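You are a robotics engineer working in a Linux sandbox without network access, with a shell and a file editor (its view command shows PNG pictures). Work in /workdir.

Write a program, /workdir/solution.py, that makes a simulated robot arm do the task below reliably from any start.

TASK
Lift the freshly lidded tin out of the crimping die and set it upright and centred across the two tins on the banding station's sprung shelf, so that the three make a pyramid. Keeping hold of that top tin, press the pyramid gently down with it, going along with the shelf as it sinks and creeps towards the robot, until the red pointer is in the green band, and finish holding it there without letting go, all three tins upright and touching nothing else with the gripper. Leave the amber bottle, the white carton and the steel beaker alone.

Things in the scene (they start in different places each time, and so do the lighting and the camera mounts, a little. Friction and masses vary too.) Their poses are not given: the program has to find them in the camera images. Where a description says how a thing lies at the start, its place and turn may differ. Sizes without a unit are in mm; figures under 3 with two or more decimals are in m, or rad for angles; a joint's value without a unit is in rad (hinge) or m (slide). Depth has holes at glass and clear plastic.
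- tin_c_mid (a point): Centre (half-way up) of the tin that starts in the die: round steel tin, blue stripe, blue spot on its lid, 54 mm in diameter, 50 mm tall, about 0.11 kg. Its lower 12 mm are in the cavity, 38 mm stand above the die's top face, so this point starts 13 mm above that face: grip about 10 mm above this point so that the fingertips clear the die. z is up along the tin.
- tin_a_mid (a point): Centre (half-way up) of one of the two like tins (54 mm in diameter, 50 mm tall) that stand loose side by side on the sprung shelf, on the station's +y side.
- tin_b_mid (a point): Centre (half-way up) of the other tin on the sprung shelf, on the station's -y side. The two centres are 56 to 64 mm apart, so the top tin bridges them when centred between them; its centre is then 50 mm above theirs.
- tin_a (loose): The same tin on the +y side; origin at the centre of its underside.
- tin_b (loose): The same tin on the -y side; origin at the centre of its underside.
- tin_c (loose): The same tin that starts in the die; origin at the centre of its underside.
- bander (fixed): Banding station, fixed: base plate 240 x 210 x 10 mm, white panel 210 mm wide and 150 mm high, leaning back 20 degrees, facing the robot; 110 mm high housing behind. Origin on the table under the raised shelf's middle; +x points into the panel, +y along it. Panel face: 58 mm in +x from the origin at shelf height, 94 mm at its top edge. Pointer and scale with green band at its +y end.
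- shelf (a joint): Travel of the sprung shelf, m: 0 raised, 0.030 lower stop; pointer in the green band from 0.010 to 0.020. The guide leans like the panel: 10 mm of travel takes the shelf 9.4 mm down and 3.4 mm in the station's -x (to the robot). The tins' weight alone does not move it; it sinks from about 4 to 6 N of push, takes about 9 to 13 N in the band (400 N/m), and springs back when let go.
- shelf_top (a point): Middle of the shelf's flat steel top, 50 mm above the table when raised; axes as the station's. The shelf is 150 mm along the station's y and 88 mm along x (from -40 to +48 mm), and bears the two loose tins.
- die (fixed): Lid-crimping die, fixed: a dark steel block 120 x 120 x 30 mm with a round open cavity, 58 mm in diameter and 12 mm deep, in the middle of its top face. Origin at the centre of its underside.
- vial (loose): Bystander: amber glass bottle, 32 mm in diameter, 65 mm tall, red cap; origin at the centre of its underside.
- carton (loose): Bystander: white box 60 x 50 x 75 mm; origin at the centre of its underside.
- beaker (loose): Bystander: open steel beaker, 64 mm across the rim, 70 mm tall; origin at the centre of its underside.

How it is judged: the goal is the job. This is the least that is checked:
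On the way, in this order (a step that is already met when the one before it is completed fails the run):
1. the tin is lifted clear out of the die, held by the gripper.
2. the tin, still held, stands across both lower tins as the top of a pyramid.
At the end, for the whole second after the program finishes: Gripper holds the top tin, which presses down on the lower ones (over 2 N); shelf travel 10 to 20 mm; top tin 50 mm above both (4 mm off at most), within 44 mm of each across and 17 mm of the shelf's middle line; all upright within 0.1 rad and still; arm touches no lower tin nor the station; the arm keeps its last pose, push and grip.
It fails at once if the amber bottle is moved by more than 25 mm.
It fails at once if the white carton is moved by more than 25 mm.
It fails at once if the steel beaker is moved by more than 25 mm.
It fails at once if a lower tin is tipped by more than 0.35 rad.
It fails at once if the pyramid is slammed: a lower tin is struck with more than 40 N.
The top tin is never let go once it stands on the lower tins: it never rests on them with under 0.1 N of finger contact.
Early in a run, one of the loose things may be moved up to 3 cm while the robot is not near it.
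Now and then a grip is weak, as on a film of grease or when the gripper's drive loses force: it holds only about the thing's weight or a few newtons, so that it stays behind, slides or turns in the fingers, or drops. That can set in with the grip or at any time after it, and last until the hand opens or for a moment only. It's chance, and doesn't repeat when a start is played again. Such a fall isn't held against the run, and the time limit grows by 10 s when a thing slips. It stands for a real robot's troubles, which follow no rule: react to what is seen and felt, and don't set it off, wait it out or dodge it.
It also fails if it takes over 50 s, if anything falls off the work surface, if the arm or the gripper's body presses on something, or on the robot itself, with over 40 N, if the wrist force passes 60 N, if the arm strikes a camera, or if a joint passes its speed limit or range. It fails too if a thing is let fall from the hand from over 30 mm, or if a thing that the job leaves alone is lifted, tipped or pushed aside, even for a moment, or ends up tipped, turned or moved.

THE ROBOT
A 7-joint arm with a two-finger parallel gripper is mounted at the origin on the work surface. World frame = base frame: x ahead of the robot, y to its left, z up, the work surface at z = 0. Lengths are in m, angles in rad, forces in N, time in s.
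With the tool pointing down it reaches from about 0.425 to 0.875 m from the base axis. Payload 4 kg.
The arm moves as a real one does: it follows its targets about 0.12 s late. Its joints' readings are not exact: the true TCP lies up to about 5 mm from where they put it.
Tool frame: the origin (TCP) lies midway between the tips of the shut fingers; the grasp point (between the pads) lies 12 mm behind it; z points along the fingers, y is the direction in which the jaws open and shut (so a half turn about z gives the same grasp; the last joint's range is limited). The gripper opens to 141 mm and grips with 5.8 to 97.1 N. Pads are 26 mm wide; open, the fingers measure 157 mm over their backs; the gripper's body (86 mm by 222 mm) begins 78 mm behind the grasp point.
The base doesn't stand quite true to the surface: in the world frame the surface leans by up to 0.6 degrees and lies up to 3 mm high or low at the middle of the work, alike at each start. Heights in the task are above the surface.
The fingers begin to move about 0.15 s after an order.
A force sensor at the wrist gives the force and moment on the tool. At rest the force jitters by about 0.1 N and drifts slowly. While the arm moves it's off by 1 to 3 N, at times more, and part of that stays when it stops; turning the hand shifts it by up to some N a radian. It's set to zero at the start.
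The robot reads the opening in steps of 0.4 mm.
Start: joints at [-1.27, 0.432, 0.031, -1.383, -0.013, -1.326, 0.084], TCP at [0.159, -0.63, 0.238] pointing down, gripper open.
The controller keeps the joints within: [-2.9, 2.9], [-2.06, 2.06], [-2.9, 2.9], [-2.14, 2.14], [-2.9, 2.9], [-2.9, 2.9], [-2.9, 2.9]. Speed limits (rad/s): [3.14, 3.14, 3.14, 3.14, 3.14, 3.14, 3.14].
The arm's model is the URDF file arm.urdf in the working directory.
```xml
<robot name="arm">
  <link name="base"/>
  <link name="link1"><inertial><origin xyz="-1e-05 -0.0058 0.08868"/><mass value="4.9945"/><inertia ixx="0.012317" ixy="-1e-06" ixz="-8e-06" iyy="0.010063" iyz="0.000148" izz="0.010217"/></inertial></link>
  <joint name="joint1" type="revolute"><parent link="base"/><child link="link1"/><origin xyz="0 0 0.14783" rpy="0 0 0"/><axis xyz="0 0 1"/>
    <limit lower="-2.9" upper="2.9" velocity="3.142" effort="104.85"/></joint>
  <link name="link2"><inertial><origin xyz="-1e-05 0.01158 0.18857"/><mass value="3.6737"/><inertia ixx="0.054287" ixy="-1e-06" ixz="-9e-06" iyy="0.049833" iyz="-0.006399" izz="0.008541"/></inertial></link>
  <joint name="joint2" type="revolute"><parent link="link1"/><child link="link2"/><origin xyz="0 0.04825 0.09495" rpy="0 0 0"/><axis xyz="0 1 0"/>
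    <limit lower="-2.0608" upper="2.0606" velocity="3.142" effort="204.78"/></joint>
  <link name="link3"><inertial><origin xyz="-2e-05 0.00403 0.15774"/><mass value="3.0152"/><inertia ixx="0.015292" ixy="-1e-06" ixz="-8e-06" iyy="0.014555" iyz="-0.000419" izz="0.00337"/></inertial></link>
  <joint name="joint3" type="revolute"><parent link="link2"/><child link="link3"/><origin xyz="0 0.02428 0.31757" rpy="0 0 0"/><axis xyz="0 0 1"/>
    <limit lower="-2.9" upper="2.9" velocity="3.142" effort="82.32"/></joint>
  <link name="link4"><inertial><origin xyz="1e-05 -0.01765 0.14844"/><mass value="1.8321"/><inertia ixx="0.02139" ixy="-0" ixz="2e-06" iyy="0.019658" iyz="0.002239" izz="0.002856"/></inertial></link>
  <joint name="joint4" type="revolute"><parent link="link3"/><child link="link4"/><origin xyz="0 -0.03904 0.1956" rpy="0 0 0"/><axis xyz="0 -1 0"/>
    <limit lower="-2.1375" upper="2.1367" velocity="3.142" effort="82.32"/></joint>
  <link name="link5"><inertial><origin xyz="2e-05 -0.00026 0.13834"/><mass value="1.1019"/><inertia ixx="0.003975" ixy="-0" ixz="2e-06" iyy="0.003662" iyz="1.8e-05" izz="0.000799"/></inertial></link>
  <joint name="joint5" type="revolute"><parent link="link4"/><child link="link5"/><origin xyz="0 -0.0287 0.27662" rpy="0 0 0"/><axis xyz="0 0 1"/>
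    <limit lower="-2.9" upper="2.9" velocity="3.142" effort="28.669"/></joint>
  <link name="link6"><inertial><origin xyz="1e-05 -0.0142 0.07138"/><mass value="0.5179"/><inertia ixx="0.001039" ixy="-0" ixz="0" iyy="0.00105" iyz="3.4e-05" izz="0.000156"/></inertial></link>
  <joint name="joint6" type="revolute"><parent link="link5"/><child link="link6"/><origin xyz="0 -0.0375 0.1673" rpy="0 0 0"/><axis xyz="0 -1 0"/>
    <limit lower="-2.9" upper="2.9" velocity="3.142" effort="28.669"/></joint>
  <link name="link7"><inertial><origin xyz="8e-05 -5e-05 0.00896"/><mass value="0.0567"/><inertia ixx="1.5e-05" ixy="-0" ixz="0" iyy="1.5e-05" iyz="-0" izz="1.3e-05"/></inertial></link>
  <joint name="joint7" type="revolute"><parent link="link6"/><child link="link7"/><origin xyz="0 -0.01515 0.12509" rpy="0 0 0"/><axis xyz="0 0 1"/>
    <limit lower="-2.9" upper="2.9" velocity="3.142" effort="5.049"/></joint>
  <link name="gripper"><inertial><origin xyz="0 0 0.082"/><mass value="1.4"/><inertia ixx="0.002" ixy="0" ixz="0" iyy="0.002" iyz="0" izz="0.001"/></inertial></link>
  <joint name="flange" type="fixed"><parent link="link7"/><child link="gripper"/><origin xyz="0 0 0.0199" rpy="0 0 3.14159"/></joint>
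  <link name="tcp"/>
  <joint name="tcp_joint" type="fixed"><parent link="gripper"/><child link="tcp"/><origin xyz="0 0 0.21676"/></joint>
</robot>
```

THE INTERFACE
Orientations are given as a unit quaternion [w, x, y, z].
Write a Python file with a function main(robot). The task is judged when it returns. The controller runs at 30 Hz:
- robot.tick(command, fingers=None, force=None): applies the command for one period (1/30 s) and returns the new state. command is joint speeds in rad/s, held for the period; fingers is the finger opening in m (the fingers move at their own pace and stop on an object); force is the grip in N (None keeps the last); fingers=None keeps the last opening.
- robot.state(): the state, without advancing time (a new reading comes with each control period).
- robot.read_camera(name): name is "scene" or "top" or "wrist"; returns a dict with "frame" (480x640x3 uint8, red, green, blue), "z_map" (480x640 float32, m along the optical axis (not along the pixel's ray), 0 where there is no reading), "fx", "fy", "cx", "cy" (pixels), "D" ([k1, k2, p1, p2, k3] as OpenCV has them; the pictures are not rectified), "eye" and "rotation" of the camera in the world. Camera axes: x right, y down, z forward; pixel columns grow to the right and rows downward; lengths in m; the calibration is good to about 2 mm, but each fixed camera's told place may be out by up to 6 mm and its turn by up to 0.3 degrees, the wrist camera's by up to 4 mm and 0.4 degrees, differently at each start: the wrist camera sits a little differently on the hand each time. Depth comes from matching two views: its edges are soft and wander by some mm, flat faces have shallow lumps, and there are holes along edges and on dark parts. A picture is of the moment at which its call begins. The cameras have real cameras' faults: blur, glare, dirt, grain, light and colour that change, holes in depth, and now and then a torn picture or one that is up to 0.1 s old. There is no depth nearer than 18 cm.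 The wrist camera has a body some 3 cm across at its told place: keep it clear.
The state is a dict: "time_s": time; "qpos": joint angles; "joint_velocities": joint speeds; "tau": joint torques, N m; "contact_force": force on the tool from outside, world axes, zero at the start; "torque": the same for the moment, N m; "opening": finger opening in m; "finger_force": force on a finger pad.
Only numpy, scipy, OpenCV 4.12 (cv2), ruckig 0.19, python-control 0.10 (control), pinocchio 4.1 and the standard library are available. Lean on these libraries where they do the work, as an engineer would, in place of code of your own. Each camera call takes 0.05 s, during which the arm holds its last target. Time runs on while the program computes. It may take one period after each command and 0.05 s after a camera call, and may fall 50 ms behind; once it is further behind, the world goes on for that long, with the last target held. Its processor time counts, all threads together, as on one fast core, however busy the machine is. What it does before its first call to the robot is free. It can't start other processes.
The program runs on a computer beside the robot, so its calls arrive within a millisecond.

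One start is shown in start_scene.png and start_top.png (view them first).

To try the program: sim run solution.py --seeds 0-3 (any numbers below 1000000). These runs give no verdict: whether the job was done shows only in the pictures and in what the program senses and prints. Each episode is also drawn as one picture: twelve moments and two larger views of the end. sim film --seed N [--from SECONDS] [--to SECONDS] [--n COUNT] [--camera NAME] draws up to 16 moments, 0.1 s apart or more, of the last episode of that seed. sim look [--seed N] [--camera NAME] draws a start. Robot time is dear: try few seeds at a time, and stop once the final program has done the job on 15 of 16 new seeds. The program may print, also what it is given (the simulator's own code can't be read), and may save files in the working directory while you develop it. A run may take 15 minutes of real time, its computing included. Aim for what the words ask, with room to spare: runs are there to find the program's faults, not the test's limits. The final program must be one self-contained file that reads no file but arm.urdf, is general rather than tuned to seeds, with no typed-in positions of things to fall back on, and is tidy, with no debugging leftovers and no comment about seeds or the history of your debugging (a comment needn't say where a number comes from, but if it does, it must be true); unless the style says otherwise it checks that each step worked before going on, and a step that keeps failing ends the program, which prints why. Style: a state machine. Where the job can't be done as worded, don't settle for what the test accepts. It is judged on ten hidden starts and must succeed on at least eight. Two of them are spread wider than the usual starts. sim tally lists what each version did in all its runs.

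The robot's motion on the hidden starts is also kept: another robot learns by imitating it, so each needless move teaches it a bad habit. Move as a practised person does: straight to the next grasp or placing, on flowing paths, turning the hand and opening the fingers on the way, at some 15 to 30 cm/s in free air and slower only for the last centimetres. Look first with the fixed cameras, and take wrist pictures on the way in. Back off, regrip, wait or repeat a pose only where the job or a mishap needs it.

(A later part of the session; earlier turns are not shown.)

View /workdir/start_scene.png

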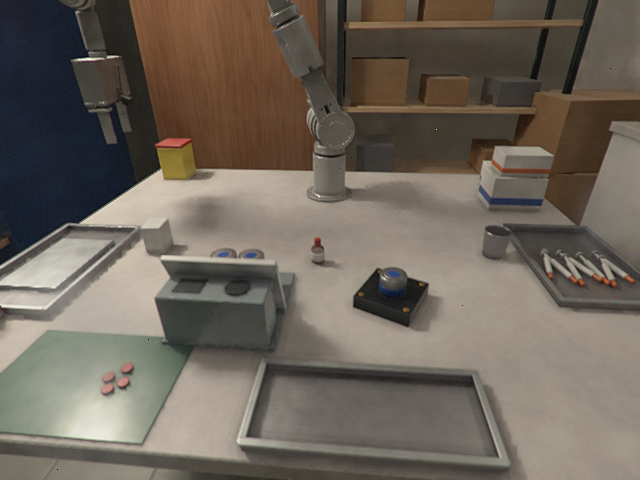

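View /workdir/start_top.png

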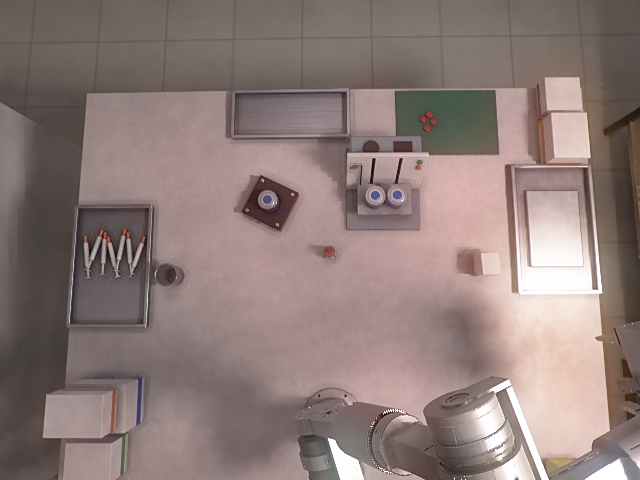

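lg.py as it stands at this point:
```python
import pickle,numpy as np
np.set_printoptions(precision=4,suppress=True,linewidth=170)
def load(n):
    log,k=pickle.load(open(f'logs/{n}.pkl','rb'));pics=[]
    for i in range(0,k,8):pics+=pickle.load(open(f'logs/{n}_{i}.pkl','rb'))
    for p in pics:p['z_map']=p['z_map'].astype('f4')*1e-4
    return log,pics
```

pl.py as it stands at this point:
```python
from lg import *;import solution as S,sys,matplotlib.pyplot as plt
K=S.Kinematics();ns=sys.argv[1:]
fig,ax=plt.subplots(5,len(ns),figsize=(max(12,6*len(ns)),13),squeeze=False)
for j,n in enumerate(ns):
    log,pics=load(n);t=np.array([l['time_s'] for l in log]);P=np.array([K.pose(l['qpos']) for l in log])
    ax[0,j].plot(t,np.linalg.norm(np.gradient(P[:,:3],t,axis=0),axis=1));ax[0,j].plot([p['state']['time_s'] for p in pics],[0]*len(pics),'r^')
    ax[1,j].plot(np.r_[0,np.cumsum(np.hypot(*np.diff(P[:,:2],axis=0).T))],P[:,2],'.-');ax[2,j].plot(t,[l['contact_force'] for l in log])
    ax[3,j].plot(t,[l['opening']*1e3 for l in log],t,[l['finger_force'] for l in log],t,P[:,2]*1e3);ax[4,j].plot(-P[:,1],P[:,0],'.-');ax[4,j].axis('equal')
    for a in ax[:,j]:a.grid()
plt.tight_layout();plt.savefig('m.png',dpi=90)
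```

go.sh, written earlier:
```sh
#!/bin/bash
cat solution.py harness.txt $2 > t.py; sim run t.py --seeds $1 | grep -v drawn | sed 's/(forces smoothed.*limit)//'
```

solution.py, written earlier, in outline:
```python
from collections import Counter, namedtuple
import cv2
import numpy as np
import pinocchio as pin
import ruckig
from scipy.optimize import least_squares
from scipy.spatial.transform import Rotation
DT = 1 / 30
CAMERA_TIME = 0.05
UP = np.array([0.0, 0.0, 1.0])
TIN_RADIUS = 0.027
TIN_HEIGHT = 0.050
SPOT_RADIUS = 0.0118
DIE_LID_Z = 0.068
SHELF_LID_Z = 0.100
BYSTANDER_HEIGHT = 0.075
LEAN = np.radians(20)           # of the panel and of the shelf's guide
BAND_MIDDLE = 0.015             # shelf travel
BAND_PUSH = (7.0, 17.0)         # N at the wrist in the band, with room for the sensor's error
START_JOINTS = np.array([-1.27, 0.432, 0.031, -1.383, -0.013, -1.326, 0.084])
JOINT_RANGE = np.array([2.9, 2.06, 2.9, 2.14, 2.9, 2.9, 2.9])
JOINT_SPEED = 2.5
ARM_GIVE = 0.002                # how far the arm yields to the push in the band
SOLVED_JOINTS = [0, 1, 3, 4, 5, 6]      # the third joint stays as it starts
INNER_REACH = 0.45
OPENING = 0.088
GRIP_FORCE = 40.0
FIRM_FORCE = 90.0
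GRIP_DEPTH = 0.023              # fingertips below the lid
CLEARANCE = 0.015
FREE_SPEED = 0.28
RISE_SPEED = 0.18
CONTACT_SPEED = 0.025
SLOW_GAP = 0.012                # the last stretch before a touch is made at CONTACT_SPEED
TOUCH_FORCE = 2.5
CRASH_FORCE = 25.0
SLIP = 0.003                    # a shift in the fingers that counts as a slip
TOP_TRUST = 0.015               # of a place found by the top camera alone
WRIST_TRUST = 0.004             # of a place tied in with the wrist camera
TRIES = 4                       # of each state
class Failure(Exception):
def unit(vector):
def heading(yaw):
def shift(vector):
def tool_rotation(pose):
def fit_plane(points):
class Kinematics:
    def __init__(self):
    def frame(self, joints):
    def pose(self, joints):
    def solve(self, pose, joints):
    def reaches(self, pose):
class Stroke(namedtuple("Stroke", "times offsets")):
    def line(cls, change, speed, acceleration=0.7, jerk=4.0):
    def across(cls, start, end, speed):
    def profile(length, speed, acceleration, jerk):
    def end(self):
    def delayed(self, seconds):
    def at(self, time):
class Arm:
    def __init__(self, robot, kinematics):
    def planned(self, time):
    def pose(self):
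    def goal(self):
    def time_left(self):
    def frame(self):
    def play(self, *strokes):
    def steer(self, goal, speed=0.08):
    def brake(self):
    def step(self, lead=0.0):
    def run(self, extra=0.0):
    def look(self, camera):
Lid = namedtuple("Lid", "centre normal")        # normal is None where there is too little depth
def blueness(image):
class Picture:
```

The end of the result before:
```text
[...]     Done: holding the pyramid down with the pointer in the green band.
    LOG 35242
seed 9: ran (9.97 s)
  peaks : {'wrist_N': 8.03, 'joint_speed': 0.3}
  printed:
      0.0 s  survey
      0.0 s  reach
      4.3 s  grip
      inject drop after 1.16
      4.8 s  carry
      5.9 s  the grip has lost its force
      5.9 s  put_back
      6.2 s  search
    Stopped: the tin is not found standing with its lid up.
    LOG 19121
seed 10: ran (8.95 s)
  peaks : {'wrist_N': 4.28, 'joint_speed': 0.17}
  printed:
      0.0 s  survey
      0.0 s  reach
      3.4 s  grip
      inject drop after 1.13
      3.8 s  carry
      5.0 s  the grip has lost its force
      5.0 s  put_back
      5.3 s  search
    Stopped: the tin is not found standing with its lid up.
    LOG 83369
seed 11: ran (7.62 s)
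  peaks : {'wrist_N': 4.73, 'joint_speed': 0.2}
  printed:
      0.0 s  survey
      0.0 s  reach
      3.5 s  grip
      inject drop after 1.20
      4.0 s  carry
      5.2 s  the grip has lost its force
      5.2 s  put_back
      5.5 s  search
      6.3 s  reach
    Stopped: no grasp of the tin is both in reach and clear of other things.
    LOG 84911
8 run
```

```bash
cd /workdir; python - <<'E'
from lg import *;import cv2
ims=[]
for n in ['15384','86982','84018','35242','19121','83369','84911']:
    log,pics=load(n);p=pics[-1]
    if n in('15384','35242'):p=[p for p in pics if p['state']['time_s']>{'15384':7.5,'35242':5.5}[n]][0]
    f=p['frame'][:360,:,::-1];ims.append(cv2.putText(np.clip(f*(110/f.mean()),0,255).astype('u1'),n,(5,20),0,.7,(0,255,0),2))
ims+=[ims[0]*0]*2
cv2.imwrite('m.png',np.vstack([np.hstack(ims[i:i+3]) for i in range(0,9,3)]))
E
```

View /workdir/m.png

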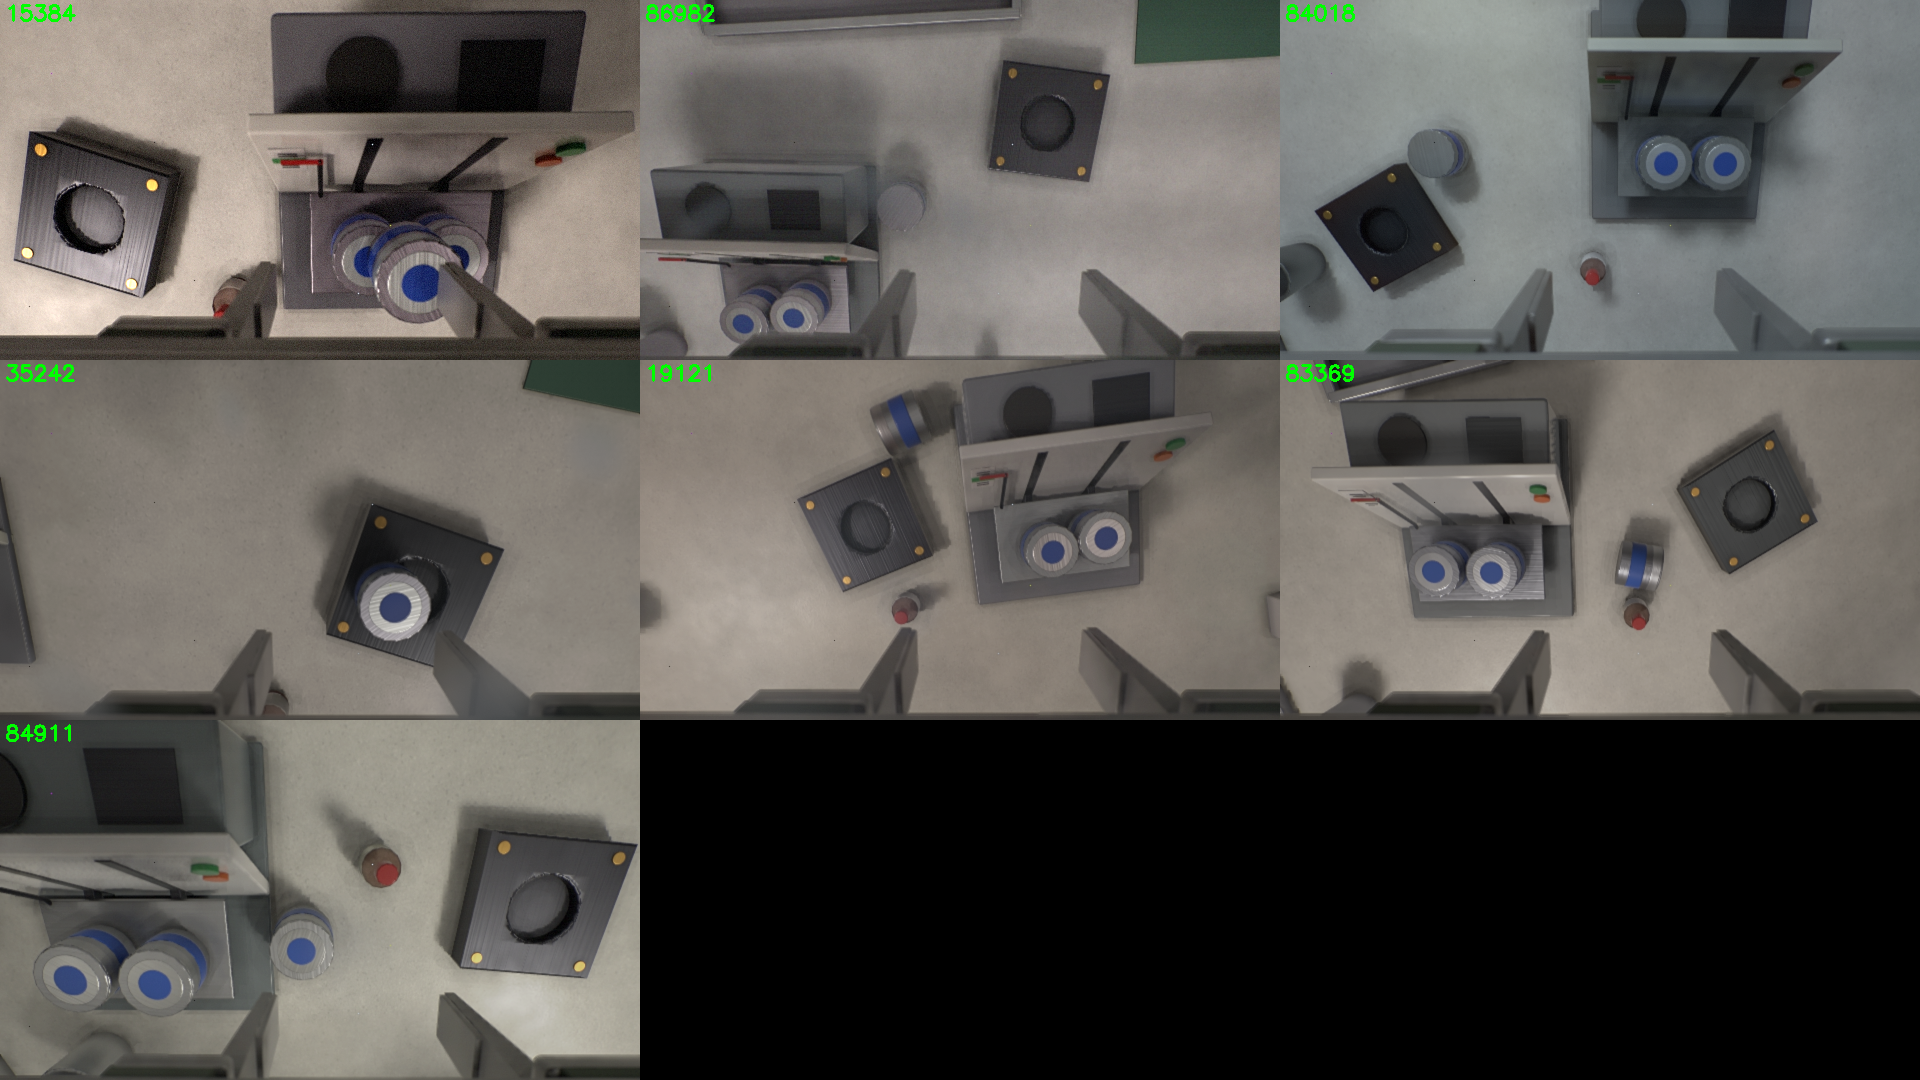

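```bash
cd /workdir; mkdir -p keep; for n in 86982 84018 19121 83369 84911; do cp logs/$n* keep/; done; rm logs/*; cat > sh.sh <<'E'
#!/bin/bash
./go.sh "$@" | grep -v -e 'printed:' | sed -E 's/ +[0-9.]+ s  (survey|reach|grip|carry|set_down|press)$/ \1/; s/Done:.*/DONE/; s/  peaks :/ /' | tr '\n' ' ' | sed -E 's/ +/ /g; s/seed /\nseed /g'; echo
E
chmod +x sh.sh; ./sh.sh 100-115
```

```text

seed 100: ran (10.02 s, 0.33 s of it while the program computed) {'wrist_N': 10.59, 'joint_speed': 0.19} survey reach grip carry set_down press 8.7 s shelf travel 14.5 mm, push 11.7 N DONE LOG 86680 
seed 101: ran (10.11 s, 0.34 s of it while the program computed) {'wrist_N': 10.62, 'joint_speed': 0.2} survey reach grip carry set_down press 8.8 s shelf travel 14.9 mm, push 11.9 N DONE LOG 66200 
seed 102: ran (8.65 s, 0.18 s of it while the program computed) {'wrist_N': 10.87, 'joint_speed': 0.22} survey reach grip carry set_down press 7.1 s shelf travel 15.3 mm, push 11.7 N DONE LOG 13523 
seed 103: ran (10.98 s, 0.05 s of it while the program computed) {'wrist_N': 10.58, 'joint_speed': 0.22} survey reach grip carry set_down press 8.4 s the tin has shifted in the fingers, which now reach 29 mm down it 8.4 s squeeze press 9.6 s shelf travel 14.8 mm, push 11.0 N DONE LOG 22242 
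seed 104: ran (9.25 s) {'wrist_N': 10.84, 'joint_speed': 0.18} survey reach grip carry set_down press 7.9 s shelf travel 14.6 mm, push 11.3 N DONE LOG 51941 
seed 105: ran (9.33 s, 0.08 s of it while the program computed) {'wrist_N': 10.61, 'joint_speed': 0.22} survey reach grip carry set_down press 8.0 s shelf travel 14.7 mm, push 11.6 N DONE LOG 75956 
seed 106: ran (10.28 s, 0.12 s of it while the program computed) {'wrist_N': 10.6, 'joint_speed': 0.2} survey reach grip carry set_down press 8.9 s shelf travel 14.1 mm, push 11.6 N DONE LOG 89402 
seed 107: ran (9.12 s) {'wrist_N': 10.99, 'joint_speed': 0.18} survey reach grip carry set_down press 7.8 s shelf travel 14.4 mm, push 12.0 N DONE LOG 49670 
seed 108: ran (9.6 s, 0.05 s of it while the program computed) {'wrist_N': 10.95, 'joint_speed': 0.17} survey reach grip carry 4.9 s the tin has shifted in the fingers, which now reach 23 mm down it set_down press 8.2 s shelf travel 14.5 mm, push 11.5 N DONE LOG 94741 
seed 109: ran (10.45 s) {'wrist_N': 10.61, 'joint_speed': 0.19} survey reach grip carry set_down press 9.1 s shelf travel 14.3 mm, push 11.4 N DONE LOG 67466 
seed 110: ran (10.27 s) {'wrist_N': 10.65, 'joint_speed': 0.19} survey reach grip carry set_down press 8.9 s shelf travel 15.2 mm, push 11.9 N DONE LOG 55371 
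seed 111: ran (9.28 s) {'wrist_N': 10.99, 'joint_speed': 0.21} survey reach grip carry set_down press 7.9 s shelf travel 15.0 mm, push 12.2 N DONE LOG 02030 
seed 112: ran (11.98 s) {'wrist_N': 10.79, 'joint_speed': 0.19} survey reach grip carry 3.7 s the grip has lost its force 3.7 s put_back 4.6 s regrip grip carry set_down press 10.6 s shelf travel 14.6 mm, push 11.3 N DONE LOG 58881 
seed 113: ran (9.5 s) {'wrist_N': 10.68, 'joint_speed': 0.17} survey reach grip carry set_down press 8.2 s shelf travel 14.8 mm, push 12.1 N DONE LOG 28810 
seed 114: ran (11.22 s) {'wrist_N': 11.02, 'joint_speed': 0.18} survey reach grip carry set_down press 9.9 s shelf travel 15.2 mm, push 11.8 N DONE LOG 84675 
seed 115: ran (10.73 s) {'wrist_N': 10.55, 'joint_speed': 0.23} survey reach grip carry set_down press 9.4 s shelf travel 15.4 mm, push 11.7 N DONE LOG 31080 16 run
```

```bash
cd /workdir; python pl.py 22242 94741 58881; cat > hold.py <<'E'
from lg import *;import solution as S,sys
K=S.Kinematics()
for n in sys.argv[1:]:
    log,pics=load(n);print(n)
    for p in pics:
        if p['name']=='wrist' and p['state']['opening']<.06:
            P=S.Picture(p,K.frame(p['state']['qpos']));h=P.lid(P.hand.act(np.array([0,0,-.023])),.03,in_hand=True,outline=.6)
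            print('  %.2f'%p['state']['time_s'],h and P.hand.actInv(h.centre)*1e3,h and h.normal,round(p['state']['finger_force'],1),p['state']['opening'])
E
python hold.py 22242 94741 58881; python -c "
from lg import *
log,_=load('58881');print([(round(l['time_s'],2),round(l['finger_force'],1)) for l in log if 3.4<l['time_s']<4.9])"
```

View /workdir/m.png

```text
22242
  4.90 [  0.1063   1.9358 -22.9449] [-0.009  -0.0018  1.    ] 40.0 0.05328
  5.22 [  0.0164   1.9245 -22.8678] [-0.0115 -0.0108  0.9999] 40.0 0.05328
  5.63 [  0.1357   1.8902 -22.9329] [ 0.0056 -0.0024  1.    ] 40.0 0.05328
  6.15 [  0.1541   1.8477 -22.9778] [-0.0047 -0.0052  1.    ] 40.0 0.05328
  6.37 [  0.1398   1.7968 -22.9297] [-0.0032 -0.005   1.    ] 40.0 0.05328
  6.58 [  0.1635   1.7643 -22.9304] [-0.005  -0.0076  1.    ] 40.0 0.05328
  7.53 [  0.1625   1.7392 -22.9779] [-0.0073 -0.0078  0.9999] 40.0 0.05328
  7.75 [  0.1986   1.7109 -23.0488] [-0.007  -0.0048  1.    ] 40.0 0.05328
  7.97 [  0.1925   1.7151 -23.054 ] [-0.0089 -0.0056  0.9999] 40.0 0.05328
  8.18 [  0.1798   1.7154 -23.0075] [-0.0051 -0.0014  1.    ] 40.0 0.05328
  8.40 [  1.072    1.9287 -28.3735] None 40.0 0.05328
  8.72 [  0.9631   1.9296 -28.1133] None 90.0 0.05292
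  8.93 [  0.9895   1.9304 -28.1782] None 90.0 0.05292
  9.15 [  1.0026   1.9321 -28.3077] None 90.0 0.05292
  9.37 [  1.0005   1.9206 -28.3075] None 90.0 0.05292
  9.58 [  1.0006   1.9206 -28.3077] None 90.0 0.05292
94741
  3.75 [ -0.6678  -0.3323 -23.4776] [-0.0071  0.0014  1.    ] 40.0 0.05328
  4.07 [ -0.524   -0.3697 -23.1429] [-0.0506  0.0043  0.9987] 34.5 0.05364
  4.48 [ -0.4272  -0.3444 -23.0558] [-0.0664  0.015   0.9977] 40.0 0.05328
  4.90 [ -0.3831  -0.3794 -23.1055] [-0.0747  0.0151  0.9971] 40.0 0.05328
  5.32 [ -0.5044  -0.3657 -23.0915] [-0.0249  0.0036  0.9997] 90.0 0.05292
  5.73 [ -0.445   -0.3358 -23.1472] [-0.0015  0.0045  1.    ] 90.0 0.05292
  6.15 [ -0.4542  -0.3204 -23.1636] [-0.0019  0.0027  1.    ] 90.0 0.05292
  6.37 [ -0.4656  -0.3114 -23.1063] [-0.0024 -0.0004  1.    ] 90.0 0.05292
  7.38 [ -0.5255  -0.3003 -23.1569] [-0.0078  0.0025  1.    ] 90.0 0.05292
  7.60 [ -0.507   -0.3083 -23.2294] [-0.003   0.0048  1.    ] 90.0 0.05292
  7.82 [ -0.4968  -0.3092 -23.2726] [-0.0068  0.0028  1.    ] 90.0 0.05292
  8.03 [ -0.5262  -0.3058 -23.2316] [-0.0074 -0.0014  1.    ] 90.0 0.05292
  8.25 [ -0.5412  -0.3026 -23.1991] [-0.0071  0.0058  1.    ] 90.0 0.05292
58881
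  3.50 [ -0.1674   2.156  -22.6269] [-0.0132  0.0006  0.9999] 40.0 0.05328
  3.85 [  1.2244   2.1958 -20.8396] [-0.009  -0.0022  1.    ] 2.6 0.054000000000000006
  5.97 [  0.4229   2.1675 -23.685 ] [-0.0059 -0.003   1.    ] 40.0 0.05328
  6.28 [  0.4814   2.1485 -23.6837] [-0.0055 -0.0036  1.    ] 40.0 0.05328
  6.70 [  0.4935   2.1748 -23.7067] [-0.0122  0.003   0.9999] 40.0 0.05328
  7.12 [  0.5343   2.1671 -23.7474] [-0.0181  0.0021  0.9998] 40.0 0.05328
  7.53 [  0.5483   2.1651 -23.7462] [-0.0177 -0.0028  0.9998] 40.0 0.05328
  7.95 [  0.5447   2.1943 -23.7709] [-0.0156  0.0004  0.9999] 40.0 0.05328
  8.33 [  0.5757   2.1841 -23.7816] [-0.0087 -0.0017  1.    ] 40.0 0.05328
  8.72 [  0.5318   2.1516 -23.7419] [-0.0174 -0.004   0.9998] 40.0 0.05328
  8.93 [  0.4965   2.1423 -23.6907] [-0.0135 -0.0012  0.9999] 40.0 0.05328
  9.98 [  0.5525   2.1562 -23.8332] [-0.0077  0.0005  1.    ] 40.0 0.05328
  10.20 [  0.5246   2.1761 -23.7945] [-0.0085 -0.0007  1.    ] 40.0 0.05328
  10.42 [  0.5508   2.1635 -23.8403] [-0.0089 -0.0016  1.    ] 40.0 0.05328
  10.63 [  0.5552   2.1473 -23.83  ] [-0.0098 -0.0011  1.    ] 40.0 0.05328
[(3.43, 0.0), (3.47, 40.0), (3.5, 40.0), (3.58, 40.0), (3.62, 40.0), (3.65, 22.4), (3.68, 7.1), (3.72, 3.3), (3.75, 2.8), (3.78, 2.7), (3.82, 2.6), (3.85, 2.6), (3.93, 2.6), (3.97, 2.6), (4.0, 2.6), (4.03, 2.6), (4.07, 2.6), (4.1, 2.6), (4.13, 2.6), (4.17, 2.6), (4.2, 2.6), (4.23, 2.6), (4.27, 2.6), (4.3, 2.6), (4.33, 2.6), (4.37, 2.6), (4.4, 2.6), (4.43, 2.6), (4.47, 2.6), (4.5, 2.6), (4.53, 2.6), (4.57, 2.6), (4.6, 2.6), (4.63, 2.6), (4.67, 2.6), (4.7, 2.6), (4.73, 0.0), (4.77, 0.0), (4.8, 0.0), (4.83, 0.0), (4.87, 0.0)]
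```

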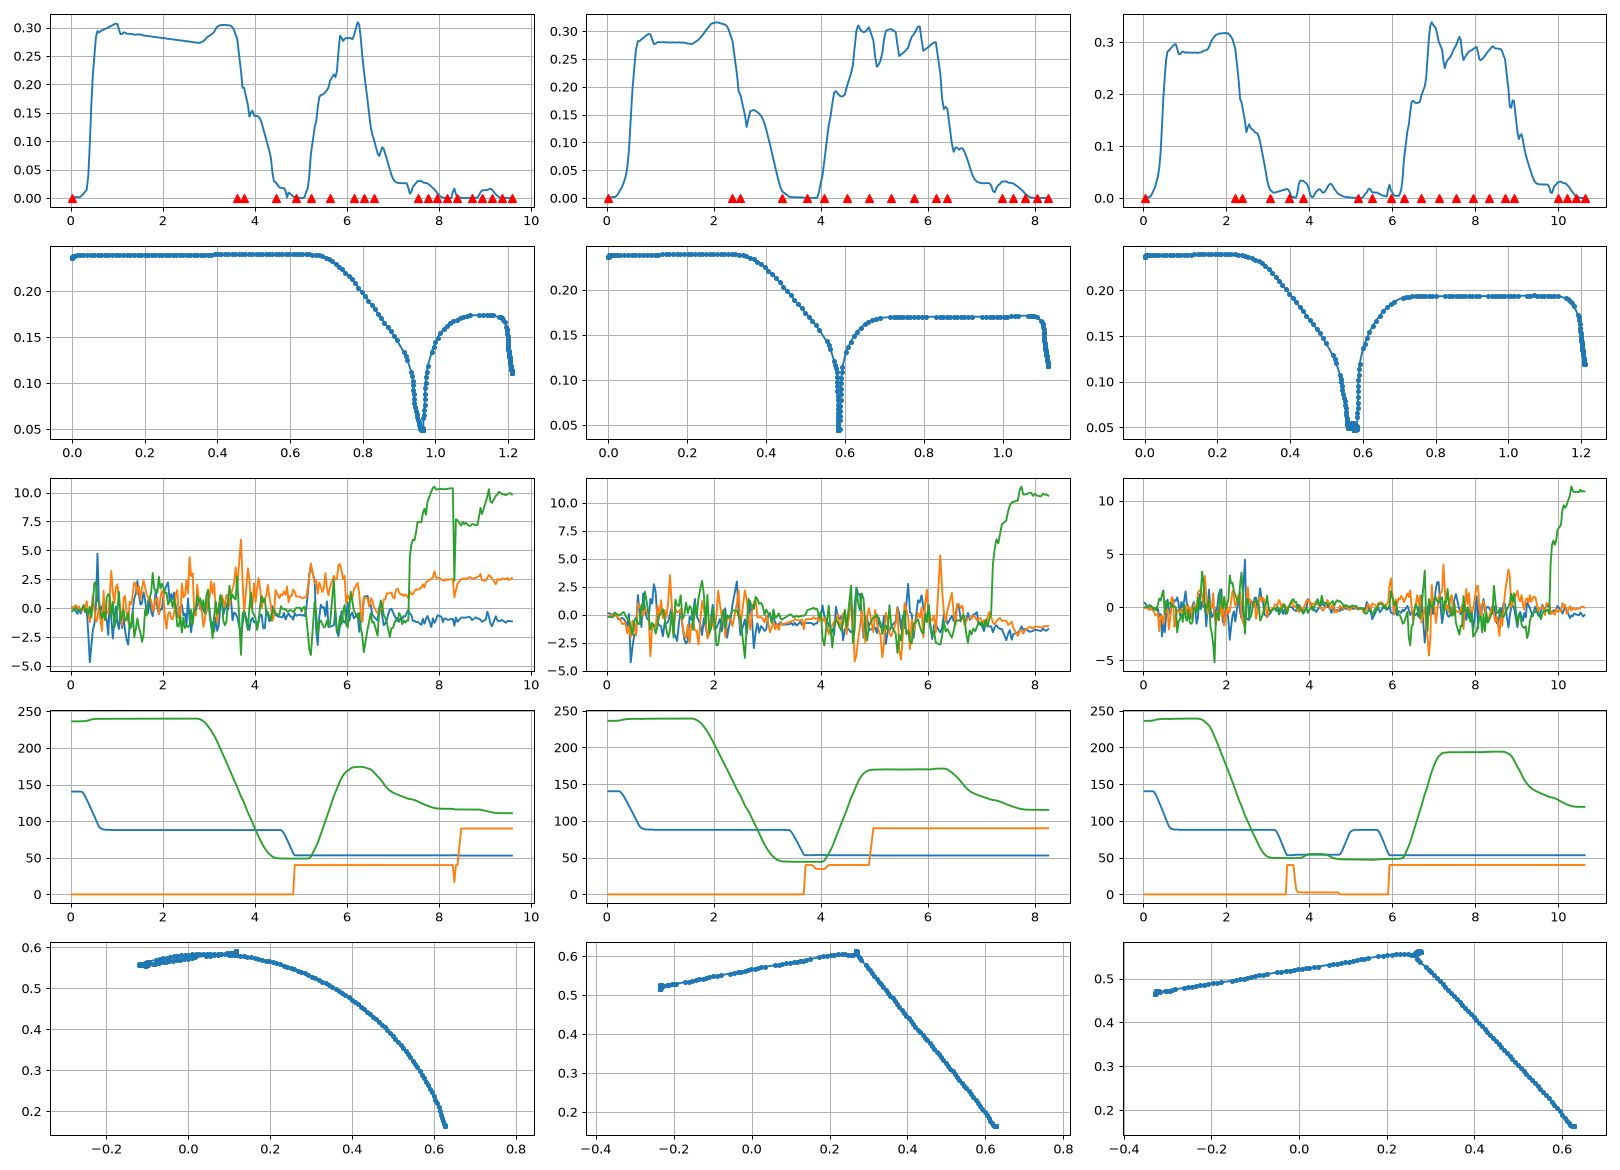

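```bash
cd /workdir; python - <<'E'
from lg import *;import solution as S,glob,cv2
K=S.Kinematics();ims=[]
for f in sorted(glob.glob('logs/?????.pkl')):
    n=f[5:10];log,pics=load(n);t=np.array([l['time_s'] for l in log]);d=np.diff(t)
    tops=[S.Picture(p,None) for p in pics if p['name']=='top'];L=tops[0].lids(tops[0].cloud())
    con=[];mv=[]
    for l in L:
        _,b,_=tops[0].patch(l,np.eye(3)[:2],.02);con.append(round(float(b[28:38,28:38].mean()-np.percentile(b,25)),2));m=tops[1].lid(l,.04,outline=.8);mv.append(m and round(np.linalg.norm((m.centre-l)[:2])*1e3,1))
    # final centring, from every wrist picture before contact
    print(n,'stalls',[(round(t[i],1),round(d[i],2)) for i in np.flatnonzero(d>.09)],con,mv,'r',np.round([np.hypot(*l[:2]) for l in L],2))
    a,b=[x.image[100:340,130:520,::-1] for x in tops[:2]];ims.append(np.dstack([a[...,1],b[...,1],b[...,1]]))
cv2.imwrite('m.png',np.vstack([np.hstack(ims[i:i+4]) for i in range(0,16,4)]))
E
time sim look --seed 300 --camera top
```

View /workdir/m.png

```text
02030 stalls [] [0.39, 0.39, 0.36] [np.float64(0.0), np.float64(0.1), None] r [0.49 0.47 0.59]
13523 stalls [] [0.33, 0.33, 0.28] [np.float64(0.3), np.float64(0.1), None] r [0.44 0.43 0.51]
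22242 stalls [] [0.25, 0.26, 0.25] [None, np.float64(0.6), np.float64(0.3)] r [0.57 0.61 0.58]
28810 stalls [] [0.38, 0.39, 0.37] [np.float64(0.4), np.float64(0.4), None] r [0.51 0.53 0.66]
31080 stalls [] [0.35, 0.34, 0.25] [np.float64(0.2), np.float64(0.1), None] r [0.47 0.44 0.56]
49670 stalls [] [0.38, 0.39, 0.39] [np.float64(0.0), np.float64(0.2), None] r [0.58 0.57 0.61]
51941 stalls [] [0.4, 0.4, 0.35] [np.float64(0.7), np.float64(0.1), None] r [0.57 0.54 0.66]
55371 stalls [] [0.28, 0.26, 0.22] [None, np.float64(0.1), np.float64(0.2)] r [0.68 0.43 0.45]
58881 stalls [] [0.35, 0.31, 0.32] [np.float64(0.3), None, np.float64(0.0)] r [0.55 0.62 0.59]
66200 stalls [(np.float64(0.0), np.float64(0.42))] [0.37, 0.38, 0.36] [np.float64(0.4), None, np.float64(0.0)] r [0.5  0.59 0.52]
67466 stalls [] [0.35, 0.34, 0.32] [np.float64(0.4), None, np.float64(0.4)] r [0.64 0.67 0.62]
75956 stalls [(np.float64(0.0), np.float64(0.17))] [0.34, 0.29, 0.28] [None, np.float64(0.0), np.float64(0.3)] r [0.55 0.57 0.54]
84675 stalls [] [0.43, 0.42, 0.3] [np.float64(0.0), np.float64(0.2), None] r [0.45 0.43 0.68]
86680 stalls [(np.float64(0.0), np.float64(0.41))] [0.4, 0.41, 0.4] [np.float64(0.4), None, np.float64(0.4)] r [0.55 0.63 0.59]
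89402 stalls [(np.float64(0.0), np.float64(0.2))] [0.4, 0.4, 0.34] [np.float64(0.2), np.float64(0.8), None] r [0.62 0.65 0.61]
94741 stalls [(np.float64(3.3), np.float64(0.13))] [0.3, 0.29, 0.29] [None, np.float64(0.7), np.float64(0.1)] r [0.67 0.56 0.59]
picture: /workdir/pics/look_1.png

real	0m6.704s
user	0m0.071s
sys	0m0.008s
```

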